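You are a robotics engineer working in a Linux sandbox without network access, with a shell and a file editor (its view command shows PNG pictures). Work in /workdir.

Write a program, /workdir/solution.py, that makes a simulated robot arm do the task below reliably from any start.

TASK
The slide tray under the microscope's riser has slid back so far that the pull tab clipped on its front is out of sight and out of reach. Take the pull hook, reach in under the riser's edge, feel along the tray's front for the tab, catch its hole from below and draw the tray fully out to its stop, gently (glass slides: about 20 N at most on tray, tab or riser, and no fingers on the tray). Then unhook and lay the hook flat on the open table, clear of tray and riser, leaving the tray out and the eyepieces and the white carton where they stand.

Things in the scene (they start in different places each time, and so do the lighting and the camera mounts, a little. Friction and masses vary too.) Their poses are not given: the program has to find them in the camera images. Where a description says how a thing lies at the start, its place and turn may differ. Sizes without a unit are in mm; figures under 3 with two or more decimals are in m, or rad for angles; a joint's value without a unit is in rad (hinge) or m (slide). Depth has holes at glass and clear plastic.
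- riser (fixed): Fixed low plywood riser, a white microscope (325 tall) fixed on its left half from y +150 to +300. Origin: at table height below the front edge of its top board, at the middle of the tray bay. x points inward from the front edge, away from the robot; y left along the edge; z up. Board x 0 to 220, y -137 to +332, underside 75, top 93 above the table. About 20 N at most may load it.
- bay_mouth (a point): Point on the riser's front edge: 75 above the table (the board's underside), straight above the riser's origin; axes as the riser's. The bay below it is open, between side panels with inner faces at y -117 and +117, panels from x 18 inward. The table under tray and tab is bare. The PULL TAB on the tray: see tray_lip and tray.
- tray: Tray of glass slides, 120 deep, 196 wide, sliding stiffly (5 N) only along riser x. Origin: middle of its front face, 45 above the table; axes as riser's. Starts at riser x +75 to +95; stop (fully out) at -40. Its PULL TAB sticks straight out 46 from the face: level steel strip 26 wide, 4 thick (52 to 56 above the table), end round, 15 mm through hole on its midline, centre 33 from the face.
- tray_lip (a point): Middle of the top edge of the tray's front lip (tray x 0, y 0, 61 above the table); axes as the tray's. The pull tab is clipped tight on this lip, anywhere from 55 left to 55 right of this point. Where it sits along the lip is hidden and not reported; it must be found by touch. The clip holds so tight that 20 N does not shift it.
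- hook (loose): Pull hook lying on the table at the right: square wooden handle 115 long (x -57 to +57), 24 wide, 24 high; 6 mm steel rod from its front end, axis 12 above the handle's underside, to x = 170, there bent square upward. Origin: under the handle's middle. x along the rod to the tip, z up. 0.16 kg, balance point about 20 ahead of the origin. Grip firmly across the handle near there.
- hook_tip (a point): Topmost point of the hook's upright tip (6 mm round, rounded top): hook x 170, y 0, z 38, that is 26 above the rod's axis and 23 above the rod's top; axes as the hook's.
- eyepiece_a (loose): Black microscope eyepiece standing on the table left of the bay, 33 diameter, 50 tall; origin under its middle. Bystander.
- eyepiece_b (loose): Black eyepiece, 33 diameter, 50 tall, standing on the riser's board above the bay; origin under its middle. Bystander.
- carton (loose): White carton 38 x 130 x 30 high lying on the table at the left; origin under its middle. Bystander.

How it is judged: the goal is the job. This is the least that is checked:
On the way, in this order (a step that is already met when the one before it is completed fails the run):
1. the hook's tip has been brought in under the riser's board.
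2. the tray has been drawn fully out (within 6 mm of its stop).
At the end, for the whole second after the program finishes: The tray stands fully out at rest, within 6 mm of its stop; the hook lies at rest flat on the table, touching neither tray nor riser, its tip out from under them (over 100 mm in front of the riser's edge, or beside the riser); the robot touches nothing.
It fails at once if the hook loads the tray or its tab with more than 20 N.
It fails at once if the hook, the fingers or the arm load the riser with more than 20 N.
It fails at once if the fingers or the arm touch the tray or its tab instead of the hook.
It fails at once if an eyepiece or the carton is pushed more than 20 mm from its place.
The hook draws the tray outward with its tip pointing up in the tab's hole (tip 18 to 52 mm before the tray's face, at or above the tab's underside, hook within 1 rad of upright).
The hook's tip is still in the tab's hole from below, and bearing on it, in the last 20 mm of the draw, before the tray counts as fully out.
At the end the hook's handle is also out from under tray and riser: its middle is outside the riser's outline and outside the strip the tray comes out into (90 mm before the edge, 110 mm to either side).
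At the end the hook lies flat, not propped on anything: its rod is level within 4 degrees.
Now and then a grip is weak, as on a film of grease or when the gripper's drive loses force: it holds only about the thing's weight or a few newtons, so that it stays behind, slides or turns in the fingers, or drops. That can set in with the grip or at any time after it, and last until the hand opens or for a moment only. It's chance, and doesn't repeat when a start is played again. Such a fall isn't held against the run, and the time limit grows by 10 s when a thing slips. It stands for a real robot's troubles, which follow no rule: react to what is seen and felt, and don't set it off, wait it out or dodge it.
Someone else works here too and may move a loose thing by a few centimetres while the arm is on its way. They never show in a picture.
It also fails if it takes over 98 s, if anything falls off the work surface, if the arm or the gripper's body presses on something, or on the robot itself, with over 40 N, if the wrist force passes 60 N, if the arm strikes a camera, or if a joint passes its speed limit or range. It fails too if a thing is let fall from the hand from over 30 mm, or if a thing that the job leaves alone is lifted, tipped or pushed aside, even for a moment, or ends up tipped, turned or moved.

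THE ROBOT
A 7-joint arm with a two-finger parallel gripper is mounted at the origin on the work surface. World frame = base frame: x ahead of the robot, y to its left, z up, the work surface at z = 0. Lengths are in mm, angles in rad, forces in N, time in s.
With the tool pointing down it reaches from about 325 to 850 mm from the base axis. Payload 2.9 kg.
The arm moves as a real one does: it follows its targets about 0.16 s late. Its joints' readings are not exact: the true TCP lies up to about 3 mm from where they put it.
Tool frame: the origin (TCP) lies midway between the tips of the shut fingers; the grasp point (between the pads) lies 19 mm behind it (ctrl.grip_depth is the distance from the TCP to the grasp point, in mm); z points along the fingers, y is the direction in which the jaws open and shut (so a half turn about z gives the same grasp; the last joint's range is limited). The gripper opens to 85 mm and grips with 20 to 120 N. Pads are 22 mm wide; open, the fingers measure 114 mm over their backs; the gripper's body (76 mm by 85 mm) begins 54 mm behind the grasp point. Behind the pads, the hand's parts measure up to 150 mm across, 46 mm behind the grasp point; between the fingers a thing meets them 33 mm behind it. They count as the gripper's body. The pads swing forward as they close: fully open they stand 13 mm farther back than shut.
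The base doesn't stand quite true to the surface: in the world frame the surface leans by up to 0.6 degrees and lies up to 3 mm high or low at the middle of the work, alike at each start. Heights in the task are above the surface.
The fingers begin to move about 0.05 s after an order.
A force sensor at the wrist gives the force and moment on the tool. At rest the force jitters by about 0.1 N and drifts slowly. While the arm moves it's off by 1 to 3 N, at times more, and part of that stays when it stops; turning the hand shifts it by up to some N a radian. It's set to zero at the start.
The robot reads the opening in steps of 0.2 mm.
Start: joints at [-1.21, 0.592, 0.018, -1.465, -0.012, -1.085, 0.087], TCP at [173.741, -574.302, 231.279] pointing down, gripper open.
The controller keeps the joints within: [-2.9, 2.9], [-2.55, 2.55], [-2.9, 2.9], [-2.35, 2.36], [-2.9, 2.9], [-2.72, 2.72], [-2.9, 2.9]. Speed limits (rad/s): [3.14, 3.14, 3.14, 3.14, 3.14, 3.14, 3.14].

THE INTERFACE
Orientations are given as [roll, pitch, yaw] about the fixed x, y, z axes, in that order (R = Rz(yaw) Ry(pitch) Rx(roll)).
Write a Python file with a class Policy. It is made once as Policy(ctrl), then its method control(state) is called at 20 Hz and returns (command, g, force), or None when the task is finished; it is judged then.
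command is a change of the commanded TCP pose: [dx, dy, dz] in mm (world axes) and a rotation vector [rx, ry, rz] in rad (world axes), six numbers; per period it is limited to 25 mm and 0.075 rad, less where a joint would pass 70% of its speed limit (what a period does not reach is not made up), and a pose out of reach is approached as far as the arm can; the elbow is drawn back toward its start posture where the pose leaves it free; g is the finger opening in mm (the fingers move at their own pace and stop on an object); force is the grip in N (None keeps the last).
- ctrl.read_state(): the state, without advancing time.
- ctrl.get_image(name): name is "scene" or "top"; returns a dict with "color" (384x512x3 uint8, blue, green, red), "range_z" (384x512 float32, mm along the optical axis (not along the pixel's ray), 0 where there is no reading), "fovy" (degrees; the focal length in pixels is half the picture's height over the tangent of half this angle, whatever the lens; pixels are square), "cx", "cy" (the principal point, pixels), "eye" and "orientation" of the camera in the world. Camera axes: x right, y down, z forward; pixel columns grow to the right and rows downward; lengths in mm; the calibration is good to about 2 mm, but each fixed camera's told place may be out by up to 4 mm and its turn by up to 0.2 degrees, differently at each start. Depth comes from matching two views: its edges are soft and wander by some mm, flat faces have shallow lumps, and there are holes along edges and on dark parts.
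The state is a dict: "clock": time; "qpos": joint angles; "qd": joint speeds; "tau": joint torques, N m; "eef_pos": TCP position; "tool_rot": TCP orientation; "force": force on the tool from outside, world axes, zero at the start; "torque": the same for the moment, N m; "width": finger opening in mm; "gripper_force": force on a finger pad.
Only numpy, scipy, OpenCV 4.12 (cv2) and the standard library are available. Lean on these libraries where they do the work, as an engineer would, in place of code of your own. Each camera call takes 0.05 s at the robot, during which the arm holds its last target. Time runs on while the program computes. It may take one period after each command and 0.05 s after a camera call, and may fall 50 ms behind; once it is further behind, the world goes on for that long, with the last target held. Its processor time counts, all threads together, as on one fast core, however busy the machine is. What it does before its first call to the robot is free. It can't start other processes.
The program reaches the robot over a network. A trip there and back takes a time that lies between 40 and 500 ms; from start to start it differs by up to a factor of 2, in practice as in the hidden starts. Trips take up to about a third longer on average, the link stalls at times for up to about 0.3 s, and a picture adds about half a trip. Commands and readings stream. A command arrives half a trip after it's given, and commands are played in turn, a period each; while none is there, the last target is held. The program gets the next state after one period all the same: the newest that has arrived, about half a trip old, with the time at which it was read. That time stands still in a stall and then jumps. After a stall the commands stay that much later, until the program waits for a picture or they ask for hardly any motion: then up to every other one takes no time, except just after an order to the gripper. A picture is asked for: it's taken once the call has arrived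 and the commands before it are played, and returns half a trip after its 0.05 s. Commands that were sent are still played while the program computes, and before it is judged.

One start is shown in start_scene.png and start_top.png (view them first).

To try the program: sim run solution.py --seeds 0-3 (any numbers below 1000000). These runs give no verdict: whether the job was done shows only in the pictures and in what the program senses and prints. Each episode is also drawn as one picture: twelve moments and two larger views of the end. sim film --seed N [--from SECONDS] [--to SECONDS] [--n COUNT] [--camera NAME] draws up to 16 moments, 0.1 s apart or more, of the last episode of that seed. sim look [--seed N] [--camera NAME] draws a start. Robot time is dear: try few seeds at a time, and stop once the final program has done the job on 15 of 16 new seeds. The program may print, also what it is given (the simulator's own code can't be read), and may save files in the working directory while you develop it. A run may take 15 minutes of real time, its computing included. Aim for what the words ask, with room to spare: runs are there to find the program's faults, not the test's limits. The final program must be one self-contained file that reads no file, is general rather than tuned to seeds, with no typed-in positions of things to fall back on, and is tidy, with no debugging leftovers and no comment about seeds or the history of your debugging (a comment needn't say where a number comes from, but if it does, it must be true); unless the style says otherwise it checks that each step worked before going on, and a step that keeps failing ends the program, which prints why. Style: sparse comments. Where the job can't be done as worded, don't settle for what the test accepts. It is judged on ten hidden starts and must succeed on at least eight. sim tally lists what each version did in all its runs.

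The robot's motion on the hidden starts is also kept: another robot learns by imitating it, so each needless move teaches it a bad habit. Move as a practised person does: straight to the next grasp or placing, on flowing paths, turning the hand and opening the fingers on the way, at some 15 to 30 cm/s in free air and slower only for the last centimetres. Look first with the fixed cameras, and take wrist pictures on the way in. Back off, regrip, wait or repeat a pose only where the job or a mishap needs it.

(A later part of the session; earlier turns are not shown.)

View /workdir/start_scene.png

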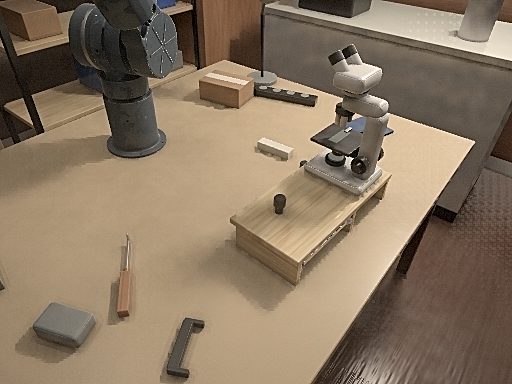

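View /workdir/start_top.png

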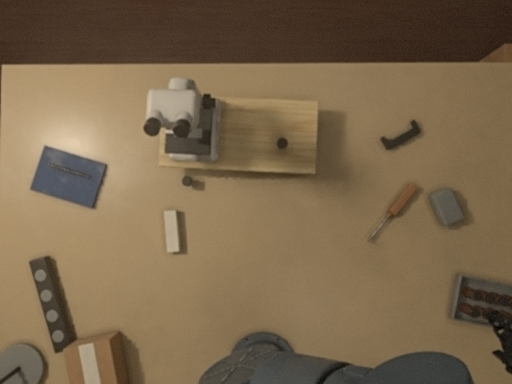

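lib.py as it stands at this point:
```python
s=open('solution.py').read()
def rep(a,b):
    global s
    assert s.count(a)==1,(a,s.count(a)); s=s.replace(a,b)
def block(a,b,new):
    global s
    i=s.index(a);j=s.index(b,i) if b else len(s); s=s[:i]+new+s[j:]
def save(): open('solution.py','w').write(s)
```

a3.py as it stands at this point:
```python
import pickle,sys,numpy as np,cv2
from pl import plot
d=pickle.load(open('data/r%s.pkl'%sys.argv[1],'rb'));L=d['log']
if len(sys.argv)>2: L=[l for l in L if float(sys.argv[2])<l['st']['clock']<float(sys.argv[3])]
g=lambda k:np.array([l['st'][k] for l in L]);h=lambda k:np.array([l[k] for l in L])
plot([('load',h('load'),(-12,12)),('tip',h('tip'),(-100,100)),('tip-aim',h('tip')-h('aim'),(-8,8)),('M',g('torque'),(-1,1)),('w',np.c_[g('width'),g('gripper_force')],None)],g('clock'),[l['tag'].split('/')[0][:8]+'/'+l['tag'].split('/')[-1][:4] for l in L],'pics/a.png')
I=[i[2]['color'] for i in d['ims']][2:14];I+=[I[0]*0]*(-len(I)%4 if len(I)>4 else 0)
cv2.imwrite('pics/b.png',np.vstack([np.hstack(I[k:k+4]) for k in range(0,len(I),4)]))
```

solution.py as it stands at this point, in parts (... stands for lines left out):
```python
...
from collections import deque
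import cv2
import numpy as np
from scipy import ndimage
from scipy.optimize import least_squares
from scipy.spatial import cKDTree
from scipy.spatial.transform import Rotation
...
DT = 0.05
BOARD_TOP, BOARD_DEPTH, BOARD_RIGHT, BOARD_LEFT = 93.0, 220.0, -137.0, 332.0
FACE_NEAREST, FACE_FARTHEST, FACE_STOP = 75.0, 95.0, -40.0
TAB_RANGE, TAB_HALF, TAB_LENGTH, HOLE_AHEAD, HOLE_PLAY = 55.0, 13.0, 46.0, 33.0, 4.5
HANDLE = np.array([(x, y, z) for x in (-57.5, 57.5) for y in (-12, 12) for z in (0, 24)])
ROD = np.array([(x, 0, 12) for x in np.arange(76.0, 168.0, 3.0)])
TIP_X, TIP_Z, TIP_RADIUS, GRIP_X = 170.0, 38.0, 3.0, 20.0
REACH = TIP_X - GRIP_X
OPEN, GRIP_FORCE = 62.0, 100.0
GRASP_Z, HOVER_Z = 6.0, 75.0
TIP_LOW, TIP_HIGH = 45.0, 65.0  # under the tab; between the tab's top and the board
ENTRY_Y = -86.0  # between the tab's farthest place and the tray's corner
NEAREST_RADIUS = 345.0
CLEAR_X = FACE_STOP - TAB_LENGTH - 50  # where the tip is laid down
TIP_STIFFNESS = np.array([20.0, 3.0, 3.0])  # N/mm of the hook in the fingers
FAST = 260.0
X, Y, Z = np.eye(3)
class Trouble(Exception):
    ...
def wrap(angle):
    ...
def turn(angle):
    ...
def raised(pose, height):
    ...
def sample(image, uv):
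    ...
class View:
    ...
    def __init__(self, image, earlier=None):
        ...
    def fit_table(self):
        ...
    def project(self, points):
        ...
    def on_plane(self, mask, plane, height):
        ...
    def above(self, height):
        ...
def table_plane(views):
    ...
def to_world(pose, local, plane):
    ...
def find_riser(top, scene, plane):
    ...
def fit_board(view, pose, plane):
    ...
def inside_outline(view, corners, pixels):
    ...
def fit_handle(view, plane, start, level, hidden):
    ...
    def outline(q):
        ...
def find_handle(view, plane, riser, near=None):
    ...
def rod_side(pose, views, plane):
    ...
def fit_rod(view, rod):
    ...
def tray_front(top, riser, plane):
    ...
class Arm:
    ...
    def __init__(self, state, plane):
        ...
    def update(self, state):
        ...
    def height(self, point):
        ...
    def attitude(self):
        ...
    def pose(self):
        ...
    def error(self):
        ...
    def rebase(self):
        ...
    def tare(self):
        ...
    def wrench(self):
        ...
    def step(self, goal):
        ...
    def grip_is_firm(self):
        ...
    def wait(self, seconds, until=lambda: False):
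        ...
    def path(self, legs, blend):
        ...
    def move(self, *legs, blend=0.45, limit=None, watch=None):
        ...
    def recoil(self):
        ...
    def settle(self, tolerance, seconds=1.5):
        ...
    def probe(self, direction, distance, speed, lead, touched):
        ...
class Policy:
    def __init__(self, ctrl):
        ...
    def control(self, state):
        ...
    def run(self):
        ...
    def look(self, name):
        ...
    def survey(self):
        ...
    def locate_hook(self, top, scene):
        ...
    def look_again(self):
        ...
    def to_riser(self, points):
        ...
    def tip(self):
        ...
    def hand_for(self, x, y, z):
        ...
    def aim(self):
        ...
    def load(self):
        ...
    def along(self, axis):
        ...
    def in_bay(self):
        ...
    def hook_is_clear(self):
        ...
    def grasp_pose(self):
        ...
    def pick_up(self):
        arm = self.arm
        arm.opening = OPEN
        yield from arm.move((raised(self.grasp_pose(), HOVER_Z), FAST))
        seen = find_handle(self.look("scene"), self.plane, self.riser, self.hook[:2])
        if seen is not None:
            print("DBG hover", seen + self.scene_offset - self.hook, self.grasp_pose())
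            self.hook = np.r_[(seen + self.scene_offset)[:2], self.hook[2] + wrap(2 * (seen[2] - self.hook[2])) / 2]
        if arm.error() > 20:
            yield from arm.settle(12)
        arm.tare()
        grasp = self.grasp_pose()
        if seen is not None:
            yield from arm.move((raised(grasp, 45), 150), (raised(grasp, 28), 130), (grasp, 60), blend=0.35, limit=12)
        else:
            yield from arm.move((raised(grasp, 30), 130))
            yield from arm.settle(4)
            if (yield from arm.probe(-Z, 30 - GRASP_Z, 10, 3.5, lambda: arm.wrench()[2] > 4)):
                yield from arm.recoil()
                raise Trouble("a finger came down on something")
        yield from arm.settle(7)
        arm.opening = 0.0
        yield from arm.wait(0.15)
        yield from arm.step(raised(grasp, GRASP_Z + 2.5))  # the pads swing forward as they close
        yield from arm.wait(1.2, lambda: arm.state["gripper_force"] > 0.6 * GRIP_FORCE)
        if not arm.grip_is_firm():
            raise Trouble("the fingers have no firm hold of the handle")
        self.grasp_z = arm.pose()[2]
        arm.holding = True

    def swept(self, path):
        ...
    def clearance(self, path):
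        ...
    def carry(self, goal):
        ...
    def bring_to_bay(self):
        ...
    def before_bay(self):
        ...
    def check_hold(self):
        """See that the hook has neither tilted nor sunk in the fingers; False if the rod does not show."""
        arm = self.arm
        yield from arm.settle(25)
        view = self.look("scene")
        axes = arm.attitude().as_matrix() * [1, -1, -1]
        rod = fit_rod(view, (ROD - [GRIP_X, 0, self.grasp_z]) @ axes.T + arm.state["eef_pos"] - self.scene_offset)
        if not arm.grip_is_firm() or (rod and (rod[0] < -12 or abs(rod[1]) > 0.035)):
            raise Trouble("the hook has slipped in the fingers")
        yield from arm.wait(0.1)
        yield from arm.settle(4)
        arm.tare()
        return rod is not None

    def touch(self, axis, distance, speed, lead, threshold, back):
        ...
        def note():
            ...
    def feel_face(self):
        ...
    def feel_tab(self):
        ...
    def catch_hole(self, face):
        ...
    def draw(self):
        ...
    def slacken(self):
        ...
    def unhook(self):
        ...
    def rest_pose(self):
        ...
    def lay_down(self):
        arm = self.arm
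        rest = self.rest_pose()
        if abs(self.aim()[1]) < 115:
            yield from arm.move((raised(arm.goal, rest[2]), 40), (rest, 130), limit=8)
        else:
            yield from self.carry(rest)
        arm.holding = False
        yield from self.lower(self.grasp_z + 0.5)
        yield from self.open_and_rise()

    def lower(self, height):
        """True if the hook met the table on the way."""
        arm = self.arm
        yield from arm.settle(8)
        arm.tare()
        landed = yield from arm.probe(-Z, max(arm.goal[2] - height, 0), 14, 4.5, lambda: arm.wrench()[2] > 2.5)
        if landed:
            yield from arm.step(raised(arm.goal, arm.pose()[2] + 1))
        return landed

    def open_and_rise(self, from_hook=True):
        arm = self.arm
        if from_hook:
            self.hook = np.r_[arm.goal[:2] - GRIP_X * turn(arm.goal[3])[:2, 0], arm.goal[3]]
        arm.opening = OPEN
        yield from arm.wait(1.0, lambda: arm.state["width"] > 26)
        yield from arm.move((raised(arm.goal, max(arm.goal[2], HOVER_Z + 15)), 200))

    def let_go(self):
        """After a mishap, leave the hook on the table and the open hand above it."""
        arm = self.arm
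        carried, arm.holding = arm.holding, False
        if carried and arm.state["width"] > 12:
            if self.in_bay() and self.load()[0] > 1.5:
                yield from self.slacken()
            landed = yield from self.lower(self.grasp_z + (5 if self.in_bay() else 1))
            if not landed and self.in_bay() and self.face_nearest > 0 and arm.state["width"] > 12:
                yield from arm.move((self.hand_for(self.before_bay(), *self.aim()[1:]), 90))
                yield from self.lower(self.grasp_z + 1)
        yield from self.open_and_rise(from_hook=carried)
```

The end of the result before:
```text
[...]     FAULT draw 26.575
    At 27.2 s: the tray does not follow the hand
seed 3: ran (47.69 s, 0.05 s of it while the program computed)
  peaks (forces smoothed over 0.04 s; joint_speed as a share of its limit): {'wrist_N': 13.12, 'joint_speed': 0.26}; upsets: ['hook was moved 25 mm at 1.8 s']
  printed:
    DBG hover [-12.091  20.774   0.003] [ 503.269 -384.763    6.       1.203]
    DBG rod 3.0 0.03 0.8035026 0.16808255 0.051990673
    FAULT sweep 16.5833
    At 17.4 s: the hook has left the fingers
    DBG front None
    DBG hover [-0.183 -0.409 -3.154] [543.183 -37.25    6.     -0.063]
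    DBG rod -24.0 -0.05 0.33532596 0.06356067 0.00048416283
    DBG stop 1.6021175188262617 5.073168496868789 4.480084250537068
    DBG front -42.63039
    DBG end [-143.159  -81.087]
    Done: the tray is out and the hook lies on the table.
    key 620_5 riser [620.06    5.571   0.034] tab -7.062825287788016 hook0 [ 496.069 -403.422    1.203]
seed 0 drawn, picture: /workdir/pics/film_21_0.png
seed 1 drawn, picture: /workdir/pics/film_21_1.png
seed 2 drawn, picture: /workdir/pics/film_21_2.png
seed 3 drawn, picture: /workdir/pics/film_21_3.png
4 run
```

```bash
cd /workdir; cat > a7.py <<'E'
import pickle,sys,numpy as np,cv2
from solution import *
np.set_printoptions(precision=2,suppress=True,linewidth=200)
for key in sys.argv[1:]:
    d=pickle.load(open('data/r%s.pkl'%key,'rb'));L=d['log']
    k=[i for i,l in enumerate(L) if 'check_hold' in l['tag']]
    for l in L[k[0]-2:k[-1]+3]: print(l['tag'],'%.2f'%l['st']['clock'],l['tip']-l['aim'],l['st']['tool_rot']*100)
    k=[i for i,l in enumerate(L) if l['st']['gripper_force']>50][0]
    for l in L[k-7:k+10]: print(l['tag'],'%.2f'%l['st']['clock'],l['goal'][2],l['st']['eef_pos'],l['tip'][2].round(1),l['st']['force'],l['st']['torque'],l['st']['width'],l['gz'])
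E
python3 a7.py 634_112 620_5 | cut -c1-190 | head -90; sim film --seed 2 --from 26 --to 29.4 --n 8
```

```text
bring_to_bay/carry/move 9.29 [  3.19 -10.86  18.57] [-312.93   -1.27   33.18]
bring_to_bay/carry/move 9.33 [ 4.21 -7.99 17.23] [-312.86   -1.23   30.75]
bring_to_bay/check_hold/settle/wait 9.37 [ 4.9  -5.73 16.15] [-312.8    -1.19   28.94]
bring_to_bay/check_hold/wait 9.43 [ 1.4  -1.05  5.9 ] [-312.71   -1.11   25.75]
bring_to_bay/check_hold/wait 9.89 [ 0.66 -0.33  4.06] [-313.36   -0.01   18.27]
bring_to_bay/move 9.95 [0.16 0.53 2.67] [-313.34    0.17   18.4 ]
bring_to_bay/move 10.00 [-0.48  0.92  1.88] [-313.35    0.27   18.49]
pick_up/wait 5.73 8.5 [ 499.98 -421.96    3.25] 38.6 [-0.48  0.84 -0.03] [-0. -0.  0.] 62.040000000000006 6.0
pick_up/wait 5.83 8.5 [ 500.23 -422.25    3.24] 38.5 [-0.39  0.46  0.07] [-0.01 -0.    0.01] 62.040000000000006 6.0
pick_up/wait 5.87 8.5 [ 500.35 -422.41    3.42] 38.6 [-0.22  0.6   0.01] [-0.01 -0.    0.01] 58.52 6.0
pick_up/wait 5.93 8.5 [ 500.46 -422.53    3.61] 38.8 [-0.4   0.6  -0.04] [-0.   -0.01  0.01] 48.84 6.0
pick_up/wait 5.97 8.5 [ 500.47 -422.55    3.64] 38.8 [-0.6   0.75  0.01] [-0.01  0.01  0.  ] 43.78 6.0
pick_up/wait 6.02 8.5 [ 500.42 -422.48    3.59] 38.8 [-0.47  0.74 -0.16] [-0.01 -0.    0.01] 36.3 6.0
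pick_up/wait 6.08 8.5 [ 500.52 -422.32    3.86] 39.0 [-0.5   0.68 -0.05] [0.01 0.   0.  ] 27.5 6.0
bring_to_bay/carry/move 6.13 8.572569572950096 [ 501.12 -422.65    4.8 ] 37.8 [ 0.93  0.01 -1.47] [-0.1  -0.13  0.01] 21.78 8.051345229645548
bring_to_bay/carry/move 6.16 8.915972479233526 [ 501.26 -422.69    5.04] 38.0 [-0.5   0.93 -1.12] [0.03 0.03 0.01] 21.78 8.051345229645548
bring_to_bay/carry/move 6.21 9.80104205218362 [ 501.22 -422.59    5.08] 38.0 [-0.58  0.82 -1.71] [0.02 0.01 0.01] 21.78 8.051345229645548
bring_to_bay/carry/move 6.28 11.498611625133716 [ 501.43 -422.87    5.85] 38.7 [-0.56  0.78 -1.63] [0.01 0.01 0.02] 21.78 8.051345229645548
bring_to_bay/carry/move 6.33 14.20694495846705 [ 501.75 -423.18    6.28] 39.0 [-0.4   0.51 -1.24] [-0.01 -0.01  0.01] 21.78 8.051345229645548
bring_to_bay/carry/move 6.38 17.99861162513372 [ 501.72 -423.13    6.04] 38.8 [-0.59  0.77 -1.52] [-0.01 -0.    0.01] 21.78 8.051345229645548
bring_to_bay/carry/move 6.42 22.801042052183625 [ 501.45 -422.84    5.55] 38.4 [-0.35  1.   -1.66] [0.02 0.02 0.01] 21.78 8.051345229645548
bring_to_bay/carry/move 6.47 28.415972479233524 [ 501.36 -422.75    5.33] 38.2 [-0.26  0.75 -1.63] [0.01 0.01 0.02] 21.78 8.051345229645548
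bring_to_bay/carry/move 6.53 34.572569572950094 [ 501.35 -422.7     5.2 ] 38.1 [-0.42  0.75 -1.72] [0.01 0.01 0.01] 21.78 8.051345229645548
bring_to_bay/carry/move 6.58 40.93916822310198 [ 501.43 -422.69    5.26] 38.1 [-0.48  0.69 -1.73] [0.01 0.01 0.  ] 21.78 8.051345229645548
bring_to_bay/carry/move 7.73 [11.54 -8.07 19.19] [-313.56   -0.86   15.29]
bring_to_bay/carry/move 7.78 [10.66 -5.14 17.02] [-313.47   -0.81   12.69]
bring_to_bay/check_hold/wait 7.83 [3.5  0.52 6.31] [-313.4    -0.74   10.4 ]
bring_to_bay/check_hold/wait 8.19 [ 1.98 -0.1   4.69] [-313.77    0.09    3.5 ]
bring_to_bay/move 8.25 [ 0.86 -0.24  3.18] [-313.81    0.31    3.35]
bring_to_bay/move 8.29 [-0.04 -0.54  2.46] [-313.85    0.4     3.26]
bring_to_bay/move 8.33 [-1.39 -0.82  1.94] [-313.88    0.47    3.19]
bring_to_bay/move 8.40 [-3.61 -0.88  1.34] [-313.9     0.55    3.1 ]
bring_to_bay/move 8.43 [-6.5  -1.04  1.2 ] [-313.92    0.56    3.02]
bring_to_bay/move 8.50 [-10.46  -1.62   1.14] [-313.96    0.56    2.77]
bring_to_bay/move 8.54 [-14.83  -1.8    1.  ] [-313.98    0.59    2.64]
bring_to_bay/move 8.58 [-19.44  -1.87   0.8 ] [-314.05    0.67    2.72]
bring_to_bay/move 8.63 [-23.43  -1.24   0.58] [-314.09    0.72    2.96]
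bring_to_bay/move 8.68 [-27.48   0.03   0.15] [-314.06    0.8     3.18]
bring_to_bay/move 8.75 [-31.5    0.85  -0.44] [-314.06    0.93    3.27]
bring_to_bay/move 8.78 [-34.59   0.7   -0.48] [-314.13    0.86    3.28]
bring_to_bay/move 8.85 [-31.93  -0.02   0.43] [314.     0.29   3.34]
bring_to_bay/move 8.90 [-31.58  -0.21   0.66] [314.08   0.29   3.35]
bring_to_bay/move 8.93 [-33.08  -0.15   0.49] [314.15   0.39   3.35]
bring_to_bay/move 8.99 [-32.28  -0.18   0.2 ] [-314.08    0.48    3.34]
bring_to_bay/move 9.04 [-32.32  -0.34   0.01] [-314.06    0.53    3.32]
bring_to_bay/move 9.10 [-31.73  -0.43  -0.21] [-314.02    0.6     3.3 ]
bring_to_bay/move 9.15 [-31.84  -0.49  -0.28] [-314.      0.65    3.29]
bring_to_bay/move 9.18 [-33.37  -0.51  -0.28] [-313.98    0.67    3.28]
bring_to_bay/move 9.25 [-31.81  -0.52  -0.19] [-313.97    0.68    3.28]
bring_to_bay/move 9.29 [-32.53  -0.53  -0.15] [-313.96    0.68    3.28]
bring_to_bay/move 9.32 [-33.99  -0.51  -0.09] [-313.95    0.68    3.28]
bring_to_bay/move 9.40 [-31.68  -0.49  -0.05] [-313.94    0.69    3.28]
bring_to_bay/move 9.45 [-31.4   -0.48  -0.04] [-313.93    0.7     3.28]
bring_to_bay/move 9.50 [-30.61  -0.43  -0.05] [-313.92    0.71    3.29]
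bring_to_bay/move 9.54 [-29.84  -0.45  -0.04] [-313.93    0.71    3.29]
bring_to_bay/move 9.57 [-28.94  -0.43  -0.04] [-313.93    0.71    3.29]
bring_to_bay/move 9.65 [-23.47  -0.41  -0.06] [-313.92    0.72    3.29]
bring_to_bay/move 9.70 [-19.6   -0.4   -0.07] [-313.92    0.72    3.3 ]
bring_to_bay/move 9.75 [-15.48  -0.37  -0.08] [-313.92    0.71    3.31]
bring_to_bay/move 9.80 [-11.54  -0.35  -0.13] [-313.92    0.71    3.32]
feel_face/touch/probe 9.83 [-9.17 -0.33 -0.15] [-313.92    0.7     3.33]
feel_face/touch/probe 9.89 [-5.85 -0.32 -0.24] [-313.92    0.71    3.33]
feel_face/touch/probe 9.95 [-4.24 -0.33 -0.31] [-313.92    0.72    3.33]
feel_face/touch/probe 9.98 [-4.02 -0.37 -0.31] [-313.92    0.73    3.32]
feel_face/touch/probe 10.04 [-3.84 -0.43 -0.26] [-313.93    0.74    3.3 ]
feel_face/touch/probe 10.09 [-4.18 -0.5  -0.37] [-313.93    0.78    3.29]
feel_face/touch/probe 10.14 [-4.79 -0.52 -0.8 ] [-313.93    0.85    3.28]
feel_face/touch/probe 10.19 [-5.2  -0.51 -1.05] [-313.93    0.88    3.28]
feel_face/touch/probe 10.23 [-5.24 -0.5  -1.14] [-313.93    0.89    3.28]
feel_face/touch/probe 10.30 [-5.22 -0.48 -1.52] [-313.94    0.95    3.28]
feel_face/touch/probe 10.34 [-5.21 -0.48 -1.77] [-313.94    0.99    3.27]
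feel_face/touch/probe 10.38 [-5.21 -0.48 -1.87] [-313.94    1.      3.27]
feel_face/touch/probe 10.44 [-4.64 -0.46 -1.58] [-313.93    0.94    3.29]
feel_face/touch/probe 10.50 [-4.65 -0.37 -1.51] [-313.91    0.99    3.3 ]
feel_face/touch/probe 10.52 [-5.03 -0.38 -1.52] [-313.92    0.99    3.3 ]
feel_face/touch/probe 10.60 [-5.04 -0.39 -1.74] [-313.92    0.99    3.3 ]
feel_face/touch/probe 10.65 [-5.2  -0.4  -1.94] [-313.92    1.02    3.3 ]
feel_face/touch/probe 10.70 [-5.19 -0.41 -2.14] [-313.92    1.05    3.29]
feel_face/touch/probe 10.72 [-5.19 -0.42 -2.26] [-313.92    1.06    3.29]
feel_face/touch/probe 10.79 [-5.18 -0.44 -2.49] [-313.93    1.1     3.28]
feel_face/touch/probe 10.85 [-4.53 -0.52 -2.21] [-313.95    0.97    3.28]
feel_face/touch/probe 10.90 [-4.19 -0.49 -1.89] [-313.95    0.92    3.3 ]
feel_face/touch/probe 10.95 [-4.71 -0.37 -2.05] [-313.92    1.04    3.31]
feel_face/touch/probe 11.00 [-5.18 -0.32 -2.31] [-313.9     1.09    3.31]
feel_face/touch/probe 11.04 [-5.18 -0.3  -2.23] [-313.89    1.09    3.29]
feel_face/touch/probe 11.07 [-5.2  -0.36 -1.74] [-313.9     1.01    3.29]
feel_face/touch/probe 11.08 [-5.21 -0.37 -1.58] [-313.91    0.99    3.29]
feel_face/touch/probe 11.18 [-4.91 -0.47 -0.53] [-313.93    0.83    3.29]
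feel_face/touch/probe 11.25 [-4.07 -0.54  0.12] [-313.95    0.65    3.28]
feel_face/touch/probe 11.28 [-3.96 -0.56  0.43] [-313.96    0.56    3.3 ]
picture: /workdir/pics/part_0_2.png
Traceback (most recent call last):
  File "/workdir/a7.py", line 9, in <module>
    for l in L[k-7:k+10]: print(l['tag'],'%.2f'%l['st']['clock'],l['goal'][2],l['st']['eef_pos'],l['tip'][2].round(1),l['st']['force'],l['st']['torque'],l['st']['width'],l['gz'])
                          ~~~~~^^^^^^^^^^^^^^^^^^^^^^^^^^^^^^^^^^^^^^^^^^^^^^^^^^^^^^^^^^^^^^^^^^^^^^^^^^^^^^^^^^^^^^^^^^^^^^^^^^^^^^^^^^^^^^^^^^^^^^^^^^^^^^^^^^^^^^^^^^^^^^^^^^^
BrokenPipeError: [Errno 32] Broken pipe
```

```bash
cd /workdir; python3 - <<'E'
from lib import *
rep("arm.settle(25)","arm.settle(5)")
rep('''        yield from arm.wait(0.1)
        yield from arm.settle(4)
        arm.tare()
        return rod''','''        arm.tare()
        return rod''')
block("    def lower(self","    def open_and_rise",'''    def lower(self, height):
        """True if the hook met the table on the way; the fingers then let go, as that is quicker than the arm."""
        arm = self.arm
        yield from arm.settle(8)
        arm.tare()
        landed = yield from arm.probe(-Z, max(arm.goal[2] - height, 0), 8, 2.5, lambda: arm.wrench()[2] > 2.5)
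        if landed:
            arm.opening = OPEN
            yield from arm.step(raised(arm.goal, arm.pose()[2] + 2))
        return landed

''')
rep('''            landed = yield from self.lower(''','''            yield from arm.move((raised(arm.goal, min(arm.goal[2], self.grasp_z + 20)), 60), blend=0.25)
            landed = yield from self.lower(''')
rep("self.lower(self.grasp_z + 0.5)","self.lower(self.grasp_z)")
rep('''(5 if self.in_bay() else 1))''','''(5 if self.in_bay() else 0))''')
rep("self.lower(self.grasp_z + 1)","self.lower(self.grasp_z)")
rep("self.grasp_z = arm.pose()[2]","self.grasp_z = min(arm.pose()[2], GRASP_Z + 1.5)")
rep("GRASP_Z + 2.5","GRASP_Z + 2")
rep("seen + self.scene_offset - self.hook, self.grasp_pose()","(seen + self.scene_offset - self.hook)[:2], self.grasp_pose()")
save()
E
sed -i "s/return r\[0\],23.9,/return r[0],24.2,/" fault.txt
sed -i "s/(st\['clock'\]>96 and len(s.log)%20==0)/(st['clock']>96 and len(s.log)%20==0) or np.linalg.norm(st['force'])>30/" wrap.txt
cat solution.py wrap.txt fault.txt > devf.py; sim run devf.py --seeds 1-2; sim run devf.py --seeds 4-7
```

```text
seed 1: ran (71.93 s, 0.1 s of it while the program computed)
  peaks (forces smoothed over 0.04 s; joint_speed as a share of its limit): {'wrist_N': 20.89, 'joint_speed': 0.28}
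  printed:
    DBG hover [ 0.11  -0.808] [ 500.855 -421.284    6.       1.869]
    DBG rod 7.0 0.0 1.0 0.10642859 0.04613203
    FAULT slide 26.3333
    At 27.0 s: the tray does not follow the hand
    DBG front -4.0
    DBG hover [0.152 0.228] [501.274  70.483   6.      0.073]
    DBG rod 6.0 0.06 0.67645067 0.12685685 0.05475061
    At 36.3 s: the hook has slipped in the fingers
    DBG front -4.0
    DBG hover [-0.162  0.035] [449.614  34.874   6.      0.199]
    DBG rod 6.5 0.03 1.0 0.13089243 0.051896404
    DBG stop -2.7968634933284022 5.179033701841469 4.659036141892453
    DBG front -46.745075
    DBG end [-136.457   -9.312]
    Done: the tray is out and the hook lies on the table.
    key 634_112 riser [634.151 112.021   0.185] tab -17.40921713150002 hook0 [ 506.731 -440.402    1.869]
seed 2: ran (98.37 s, 0.29 s of it while the program computed)
  peaks (forces smoothed over 0.04 s; joint_speed as a share of its limit): {'wrist_N': 49.51, 'joint_speed': 0.31}; upsets: ['hook was moved 19 mm at 2.5 s']
  printed:
    DBG hover [16.905 -8.682] [ 363.168 -298.64     6.       1.216]
    DBG rod 5.0 0.0 1.0 0.13983361 0.07163404
    At 11.7 s: the grip has given way
    DBG front -4.0
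    DBG hover [-2.409  0.933] [ 392.022 -133.297    6.      -0.182]
    DBG rod 7.5 0.05 1.0 0.12531573 0.064666174
    At 26.8 s: the hook has slipped in the fingers
    DBG front -4.0
    DBG hover [0.348 0.232] [ 389.363 -131.701    6.      -0.146]
    DBG rod 6.5 0.03 0.9185569 0.1451895 0.06855428
    FAULT draw 54.3333
    At 54.8 s: the tray does not follow the hand
    DBG front -4.0
    DBG hover [-0.854  0.61 ] [438.137 -35.351   6.     -0.215]
    DBG rod 5.5 0.04 0.51476246 0.1588971 0.06471117
    At 63.1 s: the hook has slipped in the fingers
    DBG front -4.029743
    DBG hover [-0.352  0.291] [399.101 -59.264   6.     -0.186]
    DBG rod 6.5 0.02 0.98885584 0.134408 0.06118747
    DBG stop -1.9636232394039155 4.908676530515637 4.588089415094074
    DBG front -40.68542
    DBG end [-134.695  -63.384]
    Done: the tray is out and the hook lies on the table.
    key 594_-79 riser [594.471 -79.14   -0.165] tab 18.470790396309066 hook0 [ 356.217 -317.393    1.216]
seed 1 drawn, picture: /workdir/pics/film_23_1.png
seed 2 drawn, picture: /workdir/pics/film_23_2.png
2 run
seed 4: ran (65.23 s, 0.07 s of it while the program computed)
  peaks (forces smoothed over 0.04 s; joint_speed as a share of its limit): {'wrist_N': 43.47, 'joint_speed': 0.26}
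  printed:
    DBG hover [ 0.216 -0.635] [ 414.8   -187.956    6.      -2.28 ]
    At 6.6 s: the hook has left the fingers
    DBG front -4.0
    DBG hover [ 0.381 -0.352] [ 413.92  -186.498    6.      -2.22 ]
    DBG rod 7.0 0.0 1.0 0.14311688 0.05695734
    At 15.4 s: the hook has slipped in the fingers
    DBG front -4.0
    DBG hover [0.068 0.046] [403.522  -6.949   6.     -0.186]
    DBG rod 3.5 0.01 0.9998662 0.15356906 0.060779877
    DBG stop -6.449695703644295 5.153769325727491 4.805208620540254
    FAULT lay 49.3167
    At 50.3 s: met something on the way
    DBG front -42.16523
    DBG end [-96.57  -20.615]
    DBG hover [ 0.404 -0.008] [370.93   59.803   6.     -0.132]
    At 57.2 s: met something on the way
    DBG front -41.722633
    DBG end [-96.745 -20.054]
    DBG hover [ 0.027 -0.236] [370.963  61.202   6.     -0.137]
    At 62.2 s: met something on the way
    Stopped: five attempts failed
    key 618_44 riser [618.283  44.25   -0.168] tab -16.30425286057394 hook0 [ 427.817 -172.772    4.004]
seed 5: ran (54.74 s, 0.08 s of it while the program computed)
  peaks (forces smoothed over 0.04 s; joint_speed as a share of its limit): {'wrist_N': 15.88, 'joint_speed': 0.19}
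  printed:
    DBG hover [ 0.189 -0.15 ] [ 343.063 -306.917    6.      -0.532]
    FAULT weaklift 4.775
    DBG rod 24.0 0.22 1.0 0.028655492 0.023183487
    At 7.7 s: the hook has slipped in the fingers
    DBG front -4.3331347
    DBG hover [ 2.02  -1.767] [ 343.495 -307.566    6.      -0.524]
    At 19.6 s: the hook has left the fingers
    DBG front -4.1850758
    DBG hover [ 1.145 -0.871] [ 357.647 -252.311    6.      -0.407]
    DBG rod 3.0 0.0 0.8795158 0.1296998 0.05653272
    DBG stop -1.480529040409479 5.244984043274589 4.930508198690386
    DBG front -41.645355
    DBG end [-138.676  -94.464]
    Done: the tray is out and the hook lies on the table.
    key 608_50 riser [608.546  50.561  -0.081] tab -15.919929140898383 hook0 [ 325.828 -296.771    5.751]
seed 6: ran (56.63 s, 0.07 s of it while the program computed)
  peaks (forces smoothed over 0.04 s; joint_speed as a share of its limit): {'wrist_N': 47.22, 'joint_speed': 0.19}
  printed:
    DBG hover [ 0.007 -0.596] [ 381.069 -345.587    6.      -0.093]
    DBG rod -0.5 0.01 1.0 0.16234492 0.05380999
    FAULT late 26.925
    At 27.5 s: the tray does not follow the hand
    DBG front -34.693047
    DBG hover [ 0.913 -0.492] [400.065  -4.381   6.     -0.232]
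    DBG rod 2.5 0.02 1.0 0.17077978 0.05567614
    DBG stop 1.401796584440632 5.083723063222355 4.871811152173042
    DBG front -41.874733
    DBG end [-145.238  -55.278]
    Done: the tray is out and the hook lies on the table.
    key 621_8 riser [621.459   8.351  -0.048] tab 11.222361802742462 hook0 [ 361.155 -343.727    6.19 ]
seed 7: ran (45.81 s, 0.05 s of it while the program computed)
  peaks (forces smoothed over 0.04 s; joint_speed as a share of its limit): {'wrist_N': 14.02, 'joint_speed': 0.18}
  printed:
    DBG hover [0.873 0.232] [ 510.679 -195.039    6.       0.026]
    FAULT blip 6.9583
    At 7.5 s: the hook has left the fingers
    DBG front -4.0
    DBG hover [-0.045 -0.036] [462.106  46.527   6.     -0.036]
    DBG rod 3.5 0.02 1.0 0.17673771 0.053908017
    DBG stop 0.8111942807878307 4.916455224896904 4.53326898965255
    DBG front -43.146942
    DBG end [-138.393   40.394]
    Done: the tray is out and the hook lies on the table.
    key 669_104 riser [669.928 104.778  -0.109] tab 35.37185620734004 hook0 [ 490.686 -195.554    0.026]
seed 4 drawn, picture: /workdir/pics/film_27_4.png
seed 5 drawn, picture: /workdir/pics/film_27_5.png
seed 6 drawn, picture: /workdir/pics/film_27_6.png
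seed 7 drawn, picture: /workdir/pics/film_27_7.png
4 run
```

```bash
cd /workdir; cat > a8.py <<'E'
import pickle,sys,numpy as np,cv2
from solution import *
np.set_printoptions(precision=2,suppress=True,linewidth=200)
for key in sys.argv[1:]:
    d=pickle.load(open('data/r%s.pkl'%key,'rb'));L=d['log'];print(key)
    F=np.array([np.linalg.norm(l['st']['force']) for l in L]);G=np.array([l['st']['gripper_force'] for l in L])
    for k in range(1,len(L)-12):
        if F[k]>18 and F[k]==F[max(0,k-10):k+10].max(): print('  peak',L[k]['tag'],'%.1f'%L[k]['st']['clock'],L[k]['st']['force'])
        if G[k]>50>G[k-1]:
            st=L[k]['st'];ax=Rotation.from_euler('xyz',st['tool_rot']).as_matrix()[:,0]
            print('  close %.1f'%st['clock'],'toolpitch %.3f'%(ax[2]-ax[:2]@d['plane'][:2]),'z',np.array([l['tip'][2]+l['gz']-38 for l in L[k-3:k+4]]),'Fz',np.array([l['st']['force'][2] for l in L[k-1:k+8]]),st['width'])
E
python3 a8.py 634_112 594_-79 618_44 621_8 608_50 669_104; python3 a3.py 594_-79 0 56
```

View /workdir/pics/a.png

```text
634_112
  close 6.1 toolpitch -0.002 z [6.79 6.76 6.97 7.7  7.94 8.   8.29] Fz [-0.06 -1.44 -1.06 -1.66 -1.49 -1.57 -1.74 -1.53 -1.61] 21.78
  peak let_go/open_and_rise/wait 29.3 [-1.51  2.49 20.87]
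  close 33.6 toolpitch 0.003 z [6.42 6.43 6.39 7.35 6.94 6.97 6.99] Fz [10.4  -0.19 14.28 12.4  10.78 12.49 11.81 11.8  11.92] 21.78
  close 47.8 toolpitch 0.003 z [6.54 6.63 6.6  7.52 7.13 7.18 7.14] Fz [10.   -0.19 17.67 12.64 17.74 15.45 15.68 14.96 15.37] 21.78
594_-79
  close 5.6 toolpitch -0.000 z [6.57 6.42 6.53 7.37 7.54 7.49 8.26] Fz [ 0.25 -0.56 -0.99 -1.75 -1.09 -1.09 -1.47 -1.19 -1.4 ] 21.78
  close 11.8 toolpitch -0.000 z [34.37 34.69 34.77 34.77 34.54 34.34 34.24] Fz [-1.22 -1.59 -1.56 -1.35 -1.31 -1.38 -1.48 -1.89 -1.86] 22.44
  peak let_go/move 17.3 [13.33 -2.11 42.95]
  peak let_go/lower/settle/wait 17.8 [12.98 -2.32 42.71]
  peak let_go/lower/probe 18.8 [ 8.12  0.12 40.98]
  peak let_go/lower/probe 20.1 [ 9.97  4.85 43.44]
  peak let_go/open_and_rise/wait 21.1 [10.8   6.17 48.41]
  close 25.4 toolpitch 0.002 z [6.58 6.59 6.59 7.35 7.09 7.12 7.16] Fz [ 0.08 -0.02 17.71 19.42 14.75 16.4  16.92 16.24 16.34] 21.78
  peak bring_to_bay/carry/move 25.5 [-0.31  2.2  19.42]
  close 35.8 toolpitch 0.002 z [6.5  6.52 6.54 7.12 7.09 7.05 7.07] Fz [11.19  1.01 13.82 18.78 15.83 15.77 17.2  16.33 16.54] 21.78
  peak bring_to_bay/carry/move 35.9 [-0.14  2.1  18.78]
  peak let_go/open_and_rise/wait 56.6 [-0.43 10.67 40.21]
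  close 60.7 toolpitch 0.003 z [6.52 6.54 6.52 7.42 7.04 7.11 7.11] Fz [ 1.1  -0.38 25.4  10.76 12.25 15.08 13.86 13.82 14.13] 21.78
  peak bring_to_bay/move 60.7 [-1.07  3.44 25.4 ]
  close 73.8 toolpitch 0.003 z [6.57 6.62 6.64 7.52 7.17 7.16 7.17] Fz [ 0.1  -0.38 19.44 17.85 15.62 16.89 17.93 17.39 17.52] 21.78
  peak bring_to_bay/carry/move 73.8 [ 0.67  2.7  19.44]
618_44
  peak pick_up/wait 5.5 [ 1.04  6.24 45.35]
  close 5.5 toolpitch 0.002 z [5.31 5.21 5.2  5.48 5.91 5.81 5.82] Fz [ 2.46 45.35 -0.06 11.12  5.46  4.82 -0.47  1.33 -1.24] 22.880000000000003
  peak pick_up/wait 12.0 [ 0.11  4.15 36.78]
  close 12.0 toolpitch 0.000 z [5.69 5.68 5.82 6.17 6.51 6.54 6.52] Fz [ 0.07 36.78  0.59 10.41  8.32 13.04  3.48  2.31  3.15] 22.880000000000003
  close 25.3 toolpitch 0.002 z [6.5  6.48 6.47 7.31 7.07 7.03 7.03] Fz [ 0.01 -0.37  0.37 17.2  17.57 11.78  7.06  2.47  1.31] 21.78
  peak lay_down/move/recoil/move 50.1 [ 1.12 -0.09 33.71]
  peak let_go/open_and_rise/wait 52.6 [-2.49  3.79 35.96]
  peak pick_up/wait 57.1 [-1.45  4.79 53.93]
  close 57.1 toolpitch 0.001 z [6.69 6.66 6.67 6.75 7.26 7.21 7.18] Fz [-0.18 53.93  3.13 20.4  23.64 20.93 19.09 20.13 19.69] 22.880000000000003
  peak pick_up/wait 62.1 [-1.43  2.33 44.86]
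  close 62.1 toolpitch 0.001 z [6.64 6.66 6.66 6.75 7.4  7.23 7.19] Fz [-0.14 44.86 -0.14 15.16 21.43 19.2  19.66 20.02 19.64] 22.880000000000003
621_8
  peak pick_up/wait 4.9 [-0.09  2.32 21.56]
  close 5.0 toolpitch 0.005 z [7.06 7.11 7.92 8.68 8.4  8.68 9.24] Fz [21.56 -0.72  2.66 -1.62 -1.55 -1.79 -1.54 -1.39 -1.86] 21.56
  peak let_go/open_and_rise/wait 29.5 [-5.43 12.2  48.91]
  close 34.0 toolpitch 0.001 z [6.51 6.49 6.55 7.07 7.37 7.   7.03] Fz [ 1.9   0.51 -0.42 18.52 15.78 16.77 17.68 17.17 17.28] 21.78
  peak bring_to_bay/move 34.1 [-1.96  1.57 18.52]
608_50
  peak pick_up/wait 4.7 [ 1.08  4.68 29.9 ]
  close 4.8 toolpitch 0.005 z [6.59 6.97 7.56 8.38 8.17 8.59 8.88] Fz [29.9  -0.62 -0.46 -1.73 -1.66 -1.84 -1.56 -0.61  0.02] 21.78
  close 18.3 toolpitch 0.001 z [6.3  6.24 6.11 6.71 6.59 6.68 6.65] Fz [-0.08 -0.39 28.02  6.4  12.44 10.93 10.83 12.54 14.35] 21.78
  peak bring_to_bay/carry/move 18.3 [ 2.69  3.6  28.02]
  close 24.2 toolpitch 0.003 z [6.56 6.62 6.59 7.48 7.13 7.17 7.16] Fz [ 6.16 -0.59 13.16 12.41 12.62 12.27 12.9  12.63 12.74] 21.78
669_104
  close 5.6 toolpitch 0.005 z [7.03 7.13 7.58 8.59 8.5  8.46 9.11] Fz [ 0.45 -1.21 -1.37 -1.77 -1.63 -1.58 -1.52 -1.43 -1.08] 21.56
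  close 12.2 toolpitch 0.002 z [6.38 6.36 6.35 7.22 6.9  6.91 6.94] Fz [13.59 -0.68 14.66 15.28 11.47 13.06 12.83 12.37 12.65] 21.78
```

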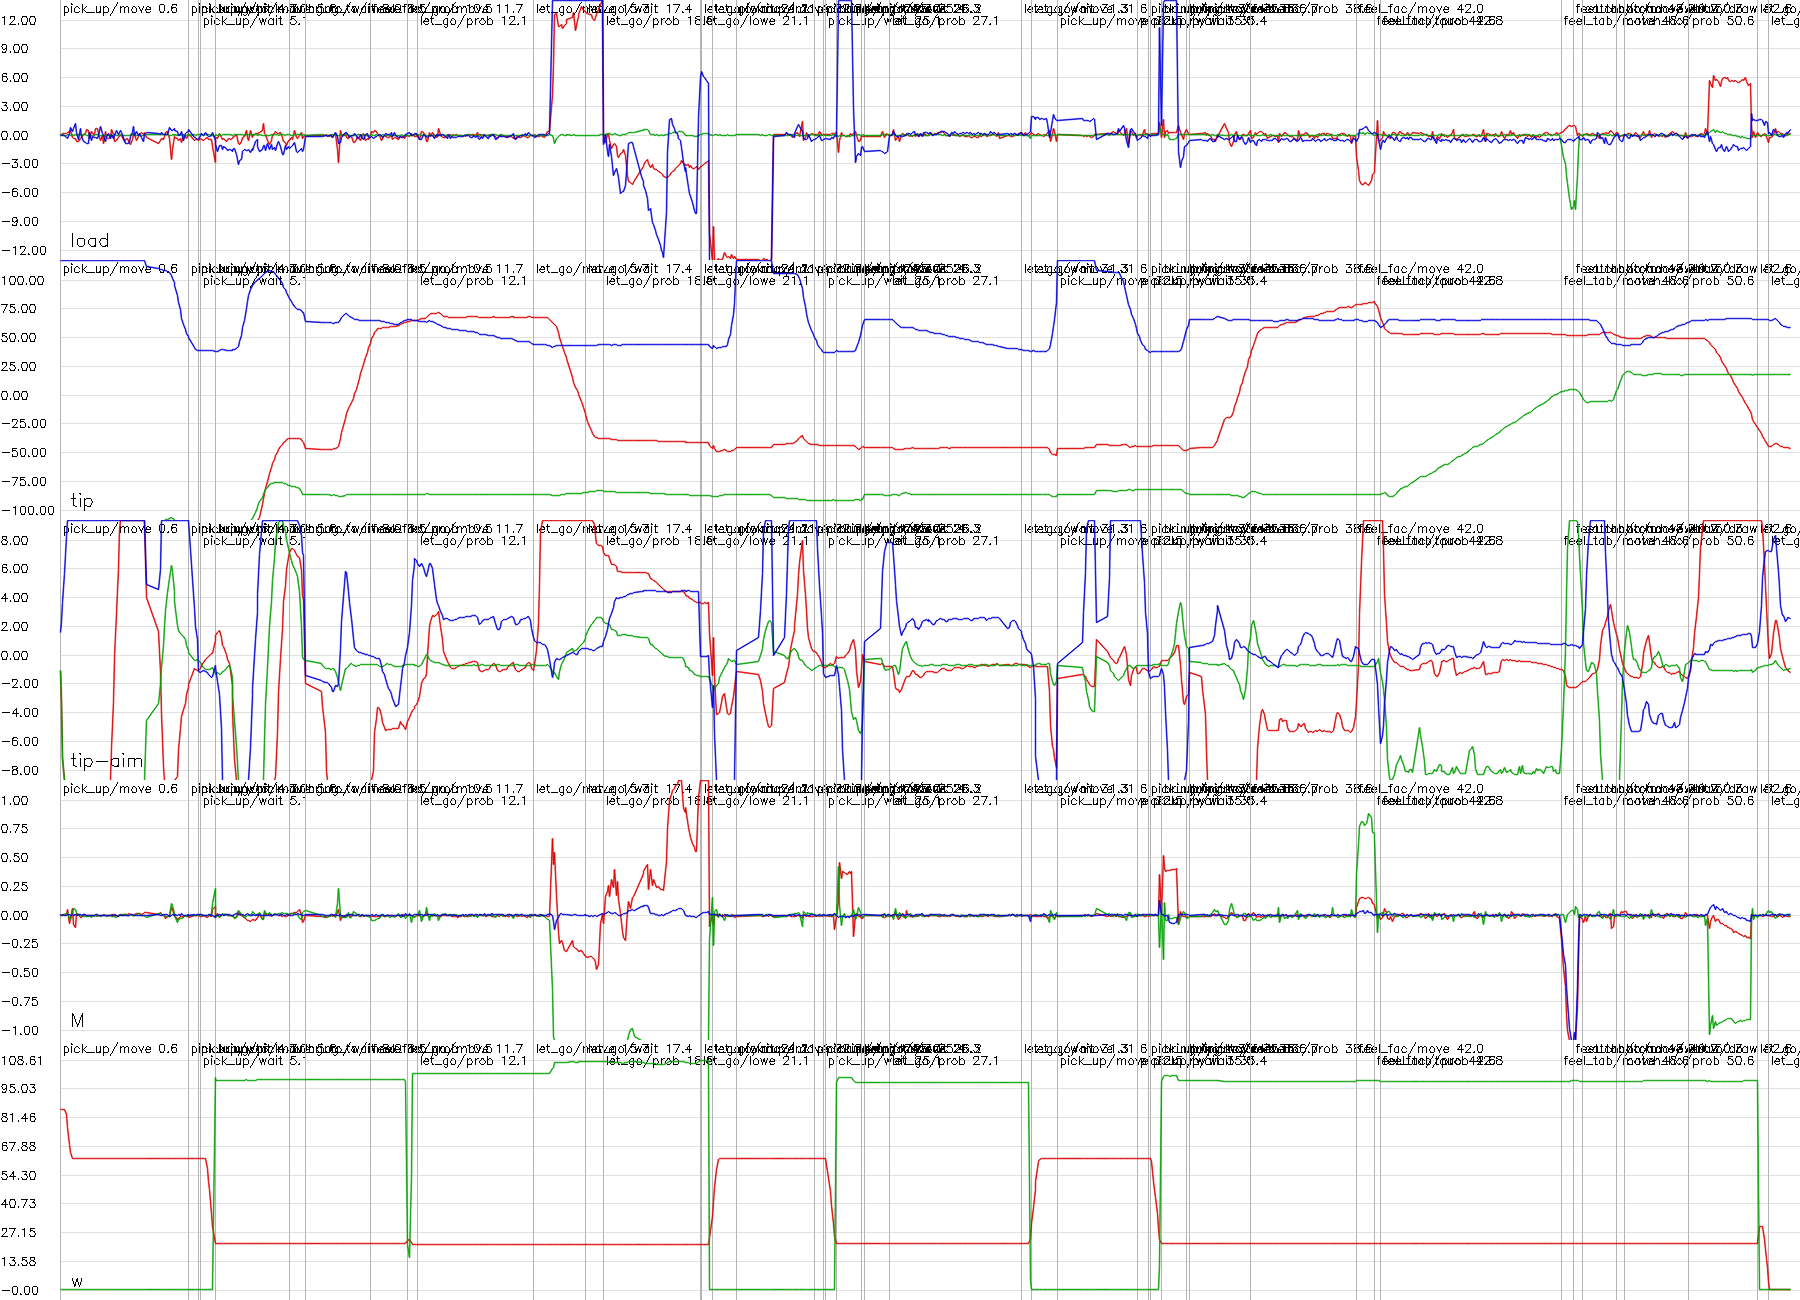

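```bash
cd /workdir; cat > a9.py <<'E'
import pickle,sys,numpy as np,cv2
from solution import *
np.set_printoptions(precision=3,suppress=True,linewidth=200)
o=[]
for key in sys.argv[1:]:
    d=pickle.load(open('data/r%s.pkl'%key,'rb'));L=d['log'];print(key);S=View(d['ims'][1][2])
    for n,tag,im,k in d['ims'][2:]:
        if n=='scene' and k<len(L)-3 and L[k-1]['tag'].startswith('bring'):
            A=[Rotation.from_euler('xyz',l['st']['tool_rot']).as_matrix()*[1,-1,-1] for l in L[k-2:k+4]]
            st=L[k+1]['st'];V=View(im,S);P=(ROD-[20,0,L[k]['gz']])@A[3].T+st['eef_pos']-d['off']
            print(np.array([l['st']['clock'] for l in L[k-2:k+4]]),np.array([a[2,0] for a in A]),np.array([l['st']['tool_rot'][2] for l in L[k-2:k+4]]));fit_rod(V,P)
            c=V.project(P[0]).astype(int);a=cv2.resize(im['color'][c[1]-30:c[1]+30,c[0]-40:c[0]+40],None,fx=6,fy=6,interpolation=2)
            for p in V.project(P[::5]): cv2.circle(a,tuple(((p-c+[40.5,30.5])*6).astype(int)),2,(0,255,0),-1)
            o.append(a)
o+=[o[0]*0]*(-len(o)%4);cv2.imwrite('pics/a.png',np.vstack([np.hstack(o[k:k+4]) for k in range(0,len(o),4)]))
E
python3 a9.py 634_112 594_-79 608_50 618_44
```

View /workdir/pics/a.png

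```text
634_112
[ 9.783  9.825  9.883 10.375 10.425 10.475] [ 0.006  0.003 -0.    -0.01  -0.01  -0.01 ] [0.18  0.181 0.184 0.184 0.184 0.184]
DBG rod 8.0 0.0 1.0 0.10765332 0.04615788
[35.808 35.85  35.9   36.342 36.4   36.442] [-0.004 -0.004 -0.004 -0.005 -0.005 -0.005] [0.186 0.185 0.183 0.185 0.185 0.185]
DBG rod 5.5 0.06 0.67669564 0.126897 0.05474756
[48.683 48.733 48.783 49.192 49.258 49.283] [-0.011 -0.008 -0.005 -0.004 -0.004 -0.004] [0.187 0.185 0.183 0.185 0.185 0.185]
DBG rod 6.0 0.03 1.0 0.1310262 0.051972162
594_-79
[8.375 8.383 8.467 8.967 9.    9.092] [ 0.004  0.004  0.001 -0.01  -0.01  -0.01 ] [-0.163 -0.164 -0.171 -0.166 -0.166 -0.166]
DBG rod 5.0 0.0 1.0 0.13708681 0.072603464
[26.208 26.258 26.308 26.808 26.842 26.892] [-0.008 -0.004 -0.002 -0.006 -0.005 -0.005] [-0.191 -0.187 -0.183 -0.166 -0.165 -0.166]
DBG rod 7.5 0.05 1.0 0.12528187 0.064723365
[36.6   36.642 36.692 37.075 37.108 37.183] [-0.01  -0.008 -0.007 -0.006 -0.005 -0.005] [-0.156 -0.159 -0.161 -0.166 -0.166 -0.167]
DBG rod 6.5 0.03 0.9185287 0.14526607 0.06864538
[62.7   62.75  62.8   63.208 63.258 63.3  ] [-0.01  -0.008 -0.007 -0.006 -0.006 -0.006] [-0.165 -0.166 -0.167 -0.165 -0.165 -0.165]
DBG rod 5.5 0.04 0.5152785 0.15891027 0.06472304
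[74.65  74.683 74.742 75.125 75.15  75.2  ] [-0.009 -0.008 -0.006 -0.005 -0.005 -0.005] [-0.177 -0.175 -0.173 -0.167 -0.167 -0.166]
DBG rod 6.5 0.02 0.9905703 0.13426457 0.061107773
608_50
[7.283 7.325 7.383 7.783 7.833 7.883] [-0.009 -0.009 -0.009 -0.01  -0.01  -0.01 ] [-0.088 -0.086 -0.084 -0.08  -0.08  -0.079]
DBG rod 24.0 0.23 1.0 0.02872397 0.023195935
[26.492 26.542 26.6   27.025 27.067 27.117] [-0.004 -0.006 -0.008 -0.009 -0.009 -0.009] [-0.085 -0.083 -0.082 -0.084 -0.084 -0.084]
DBG rod 3.0 0.0 0.8797032 0.12969486 0.05643775
618_44
[14.933 14.983 15.025 15.475 15.525 15.558] [-0.014 -0.012 -0.012 -0.009 -0.009 -0.009] [-0.185 -0.173 -0.168 -0.168 -0.168 -0.168]
DBG rod 7.5 0.01 1.0 0.1426487 0.056801356
[26.158 26.208 26.258 26.767 26.8   26.85 ] [-0.01  -0.007 -0.006 -0.006 -0.006 -0.006] [-0.191 -0.187 -0.183 -0.168 -0.168 -0.168]
DBG rod 3.5 0.01 0.9998676 0.1536188 0.060713988
```

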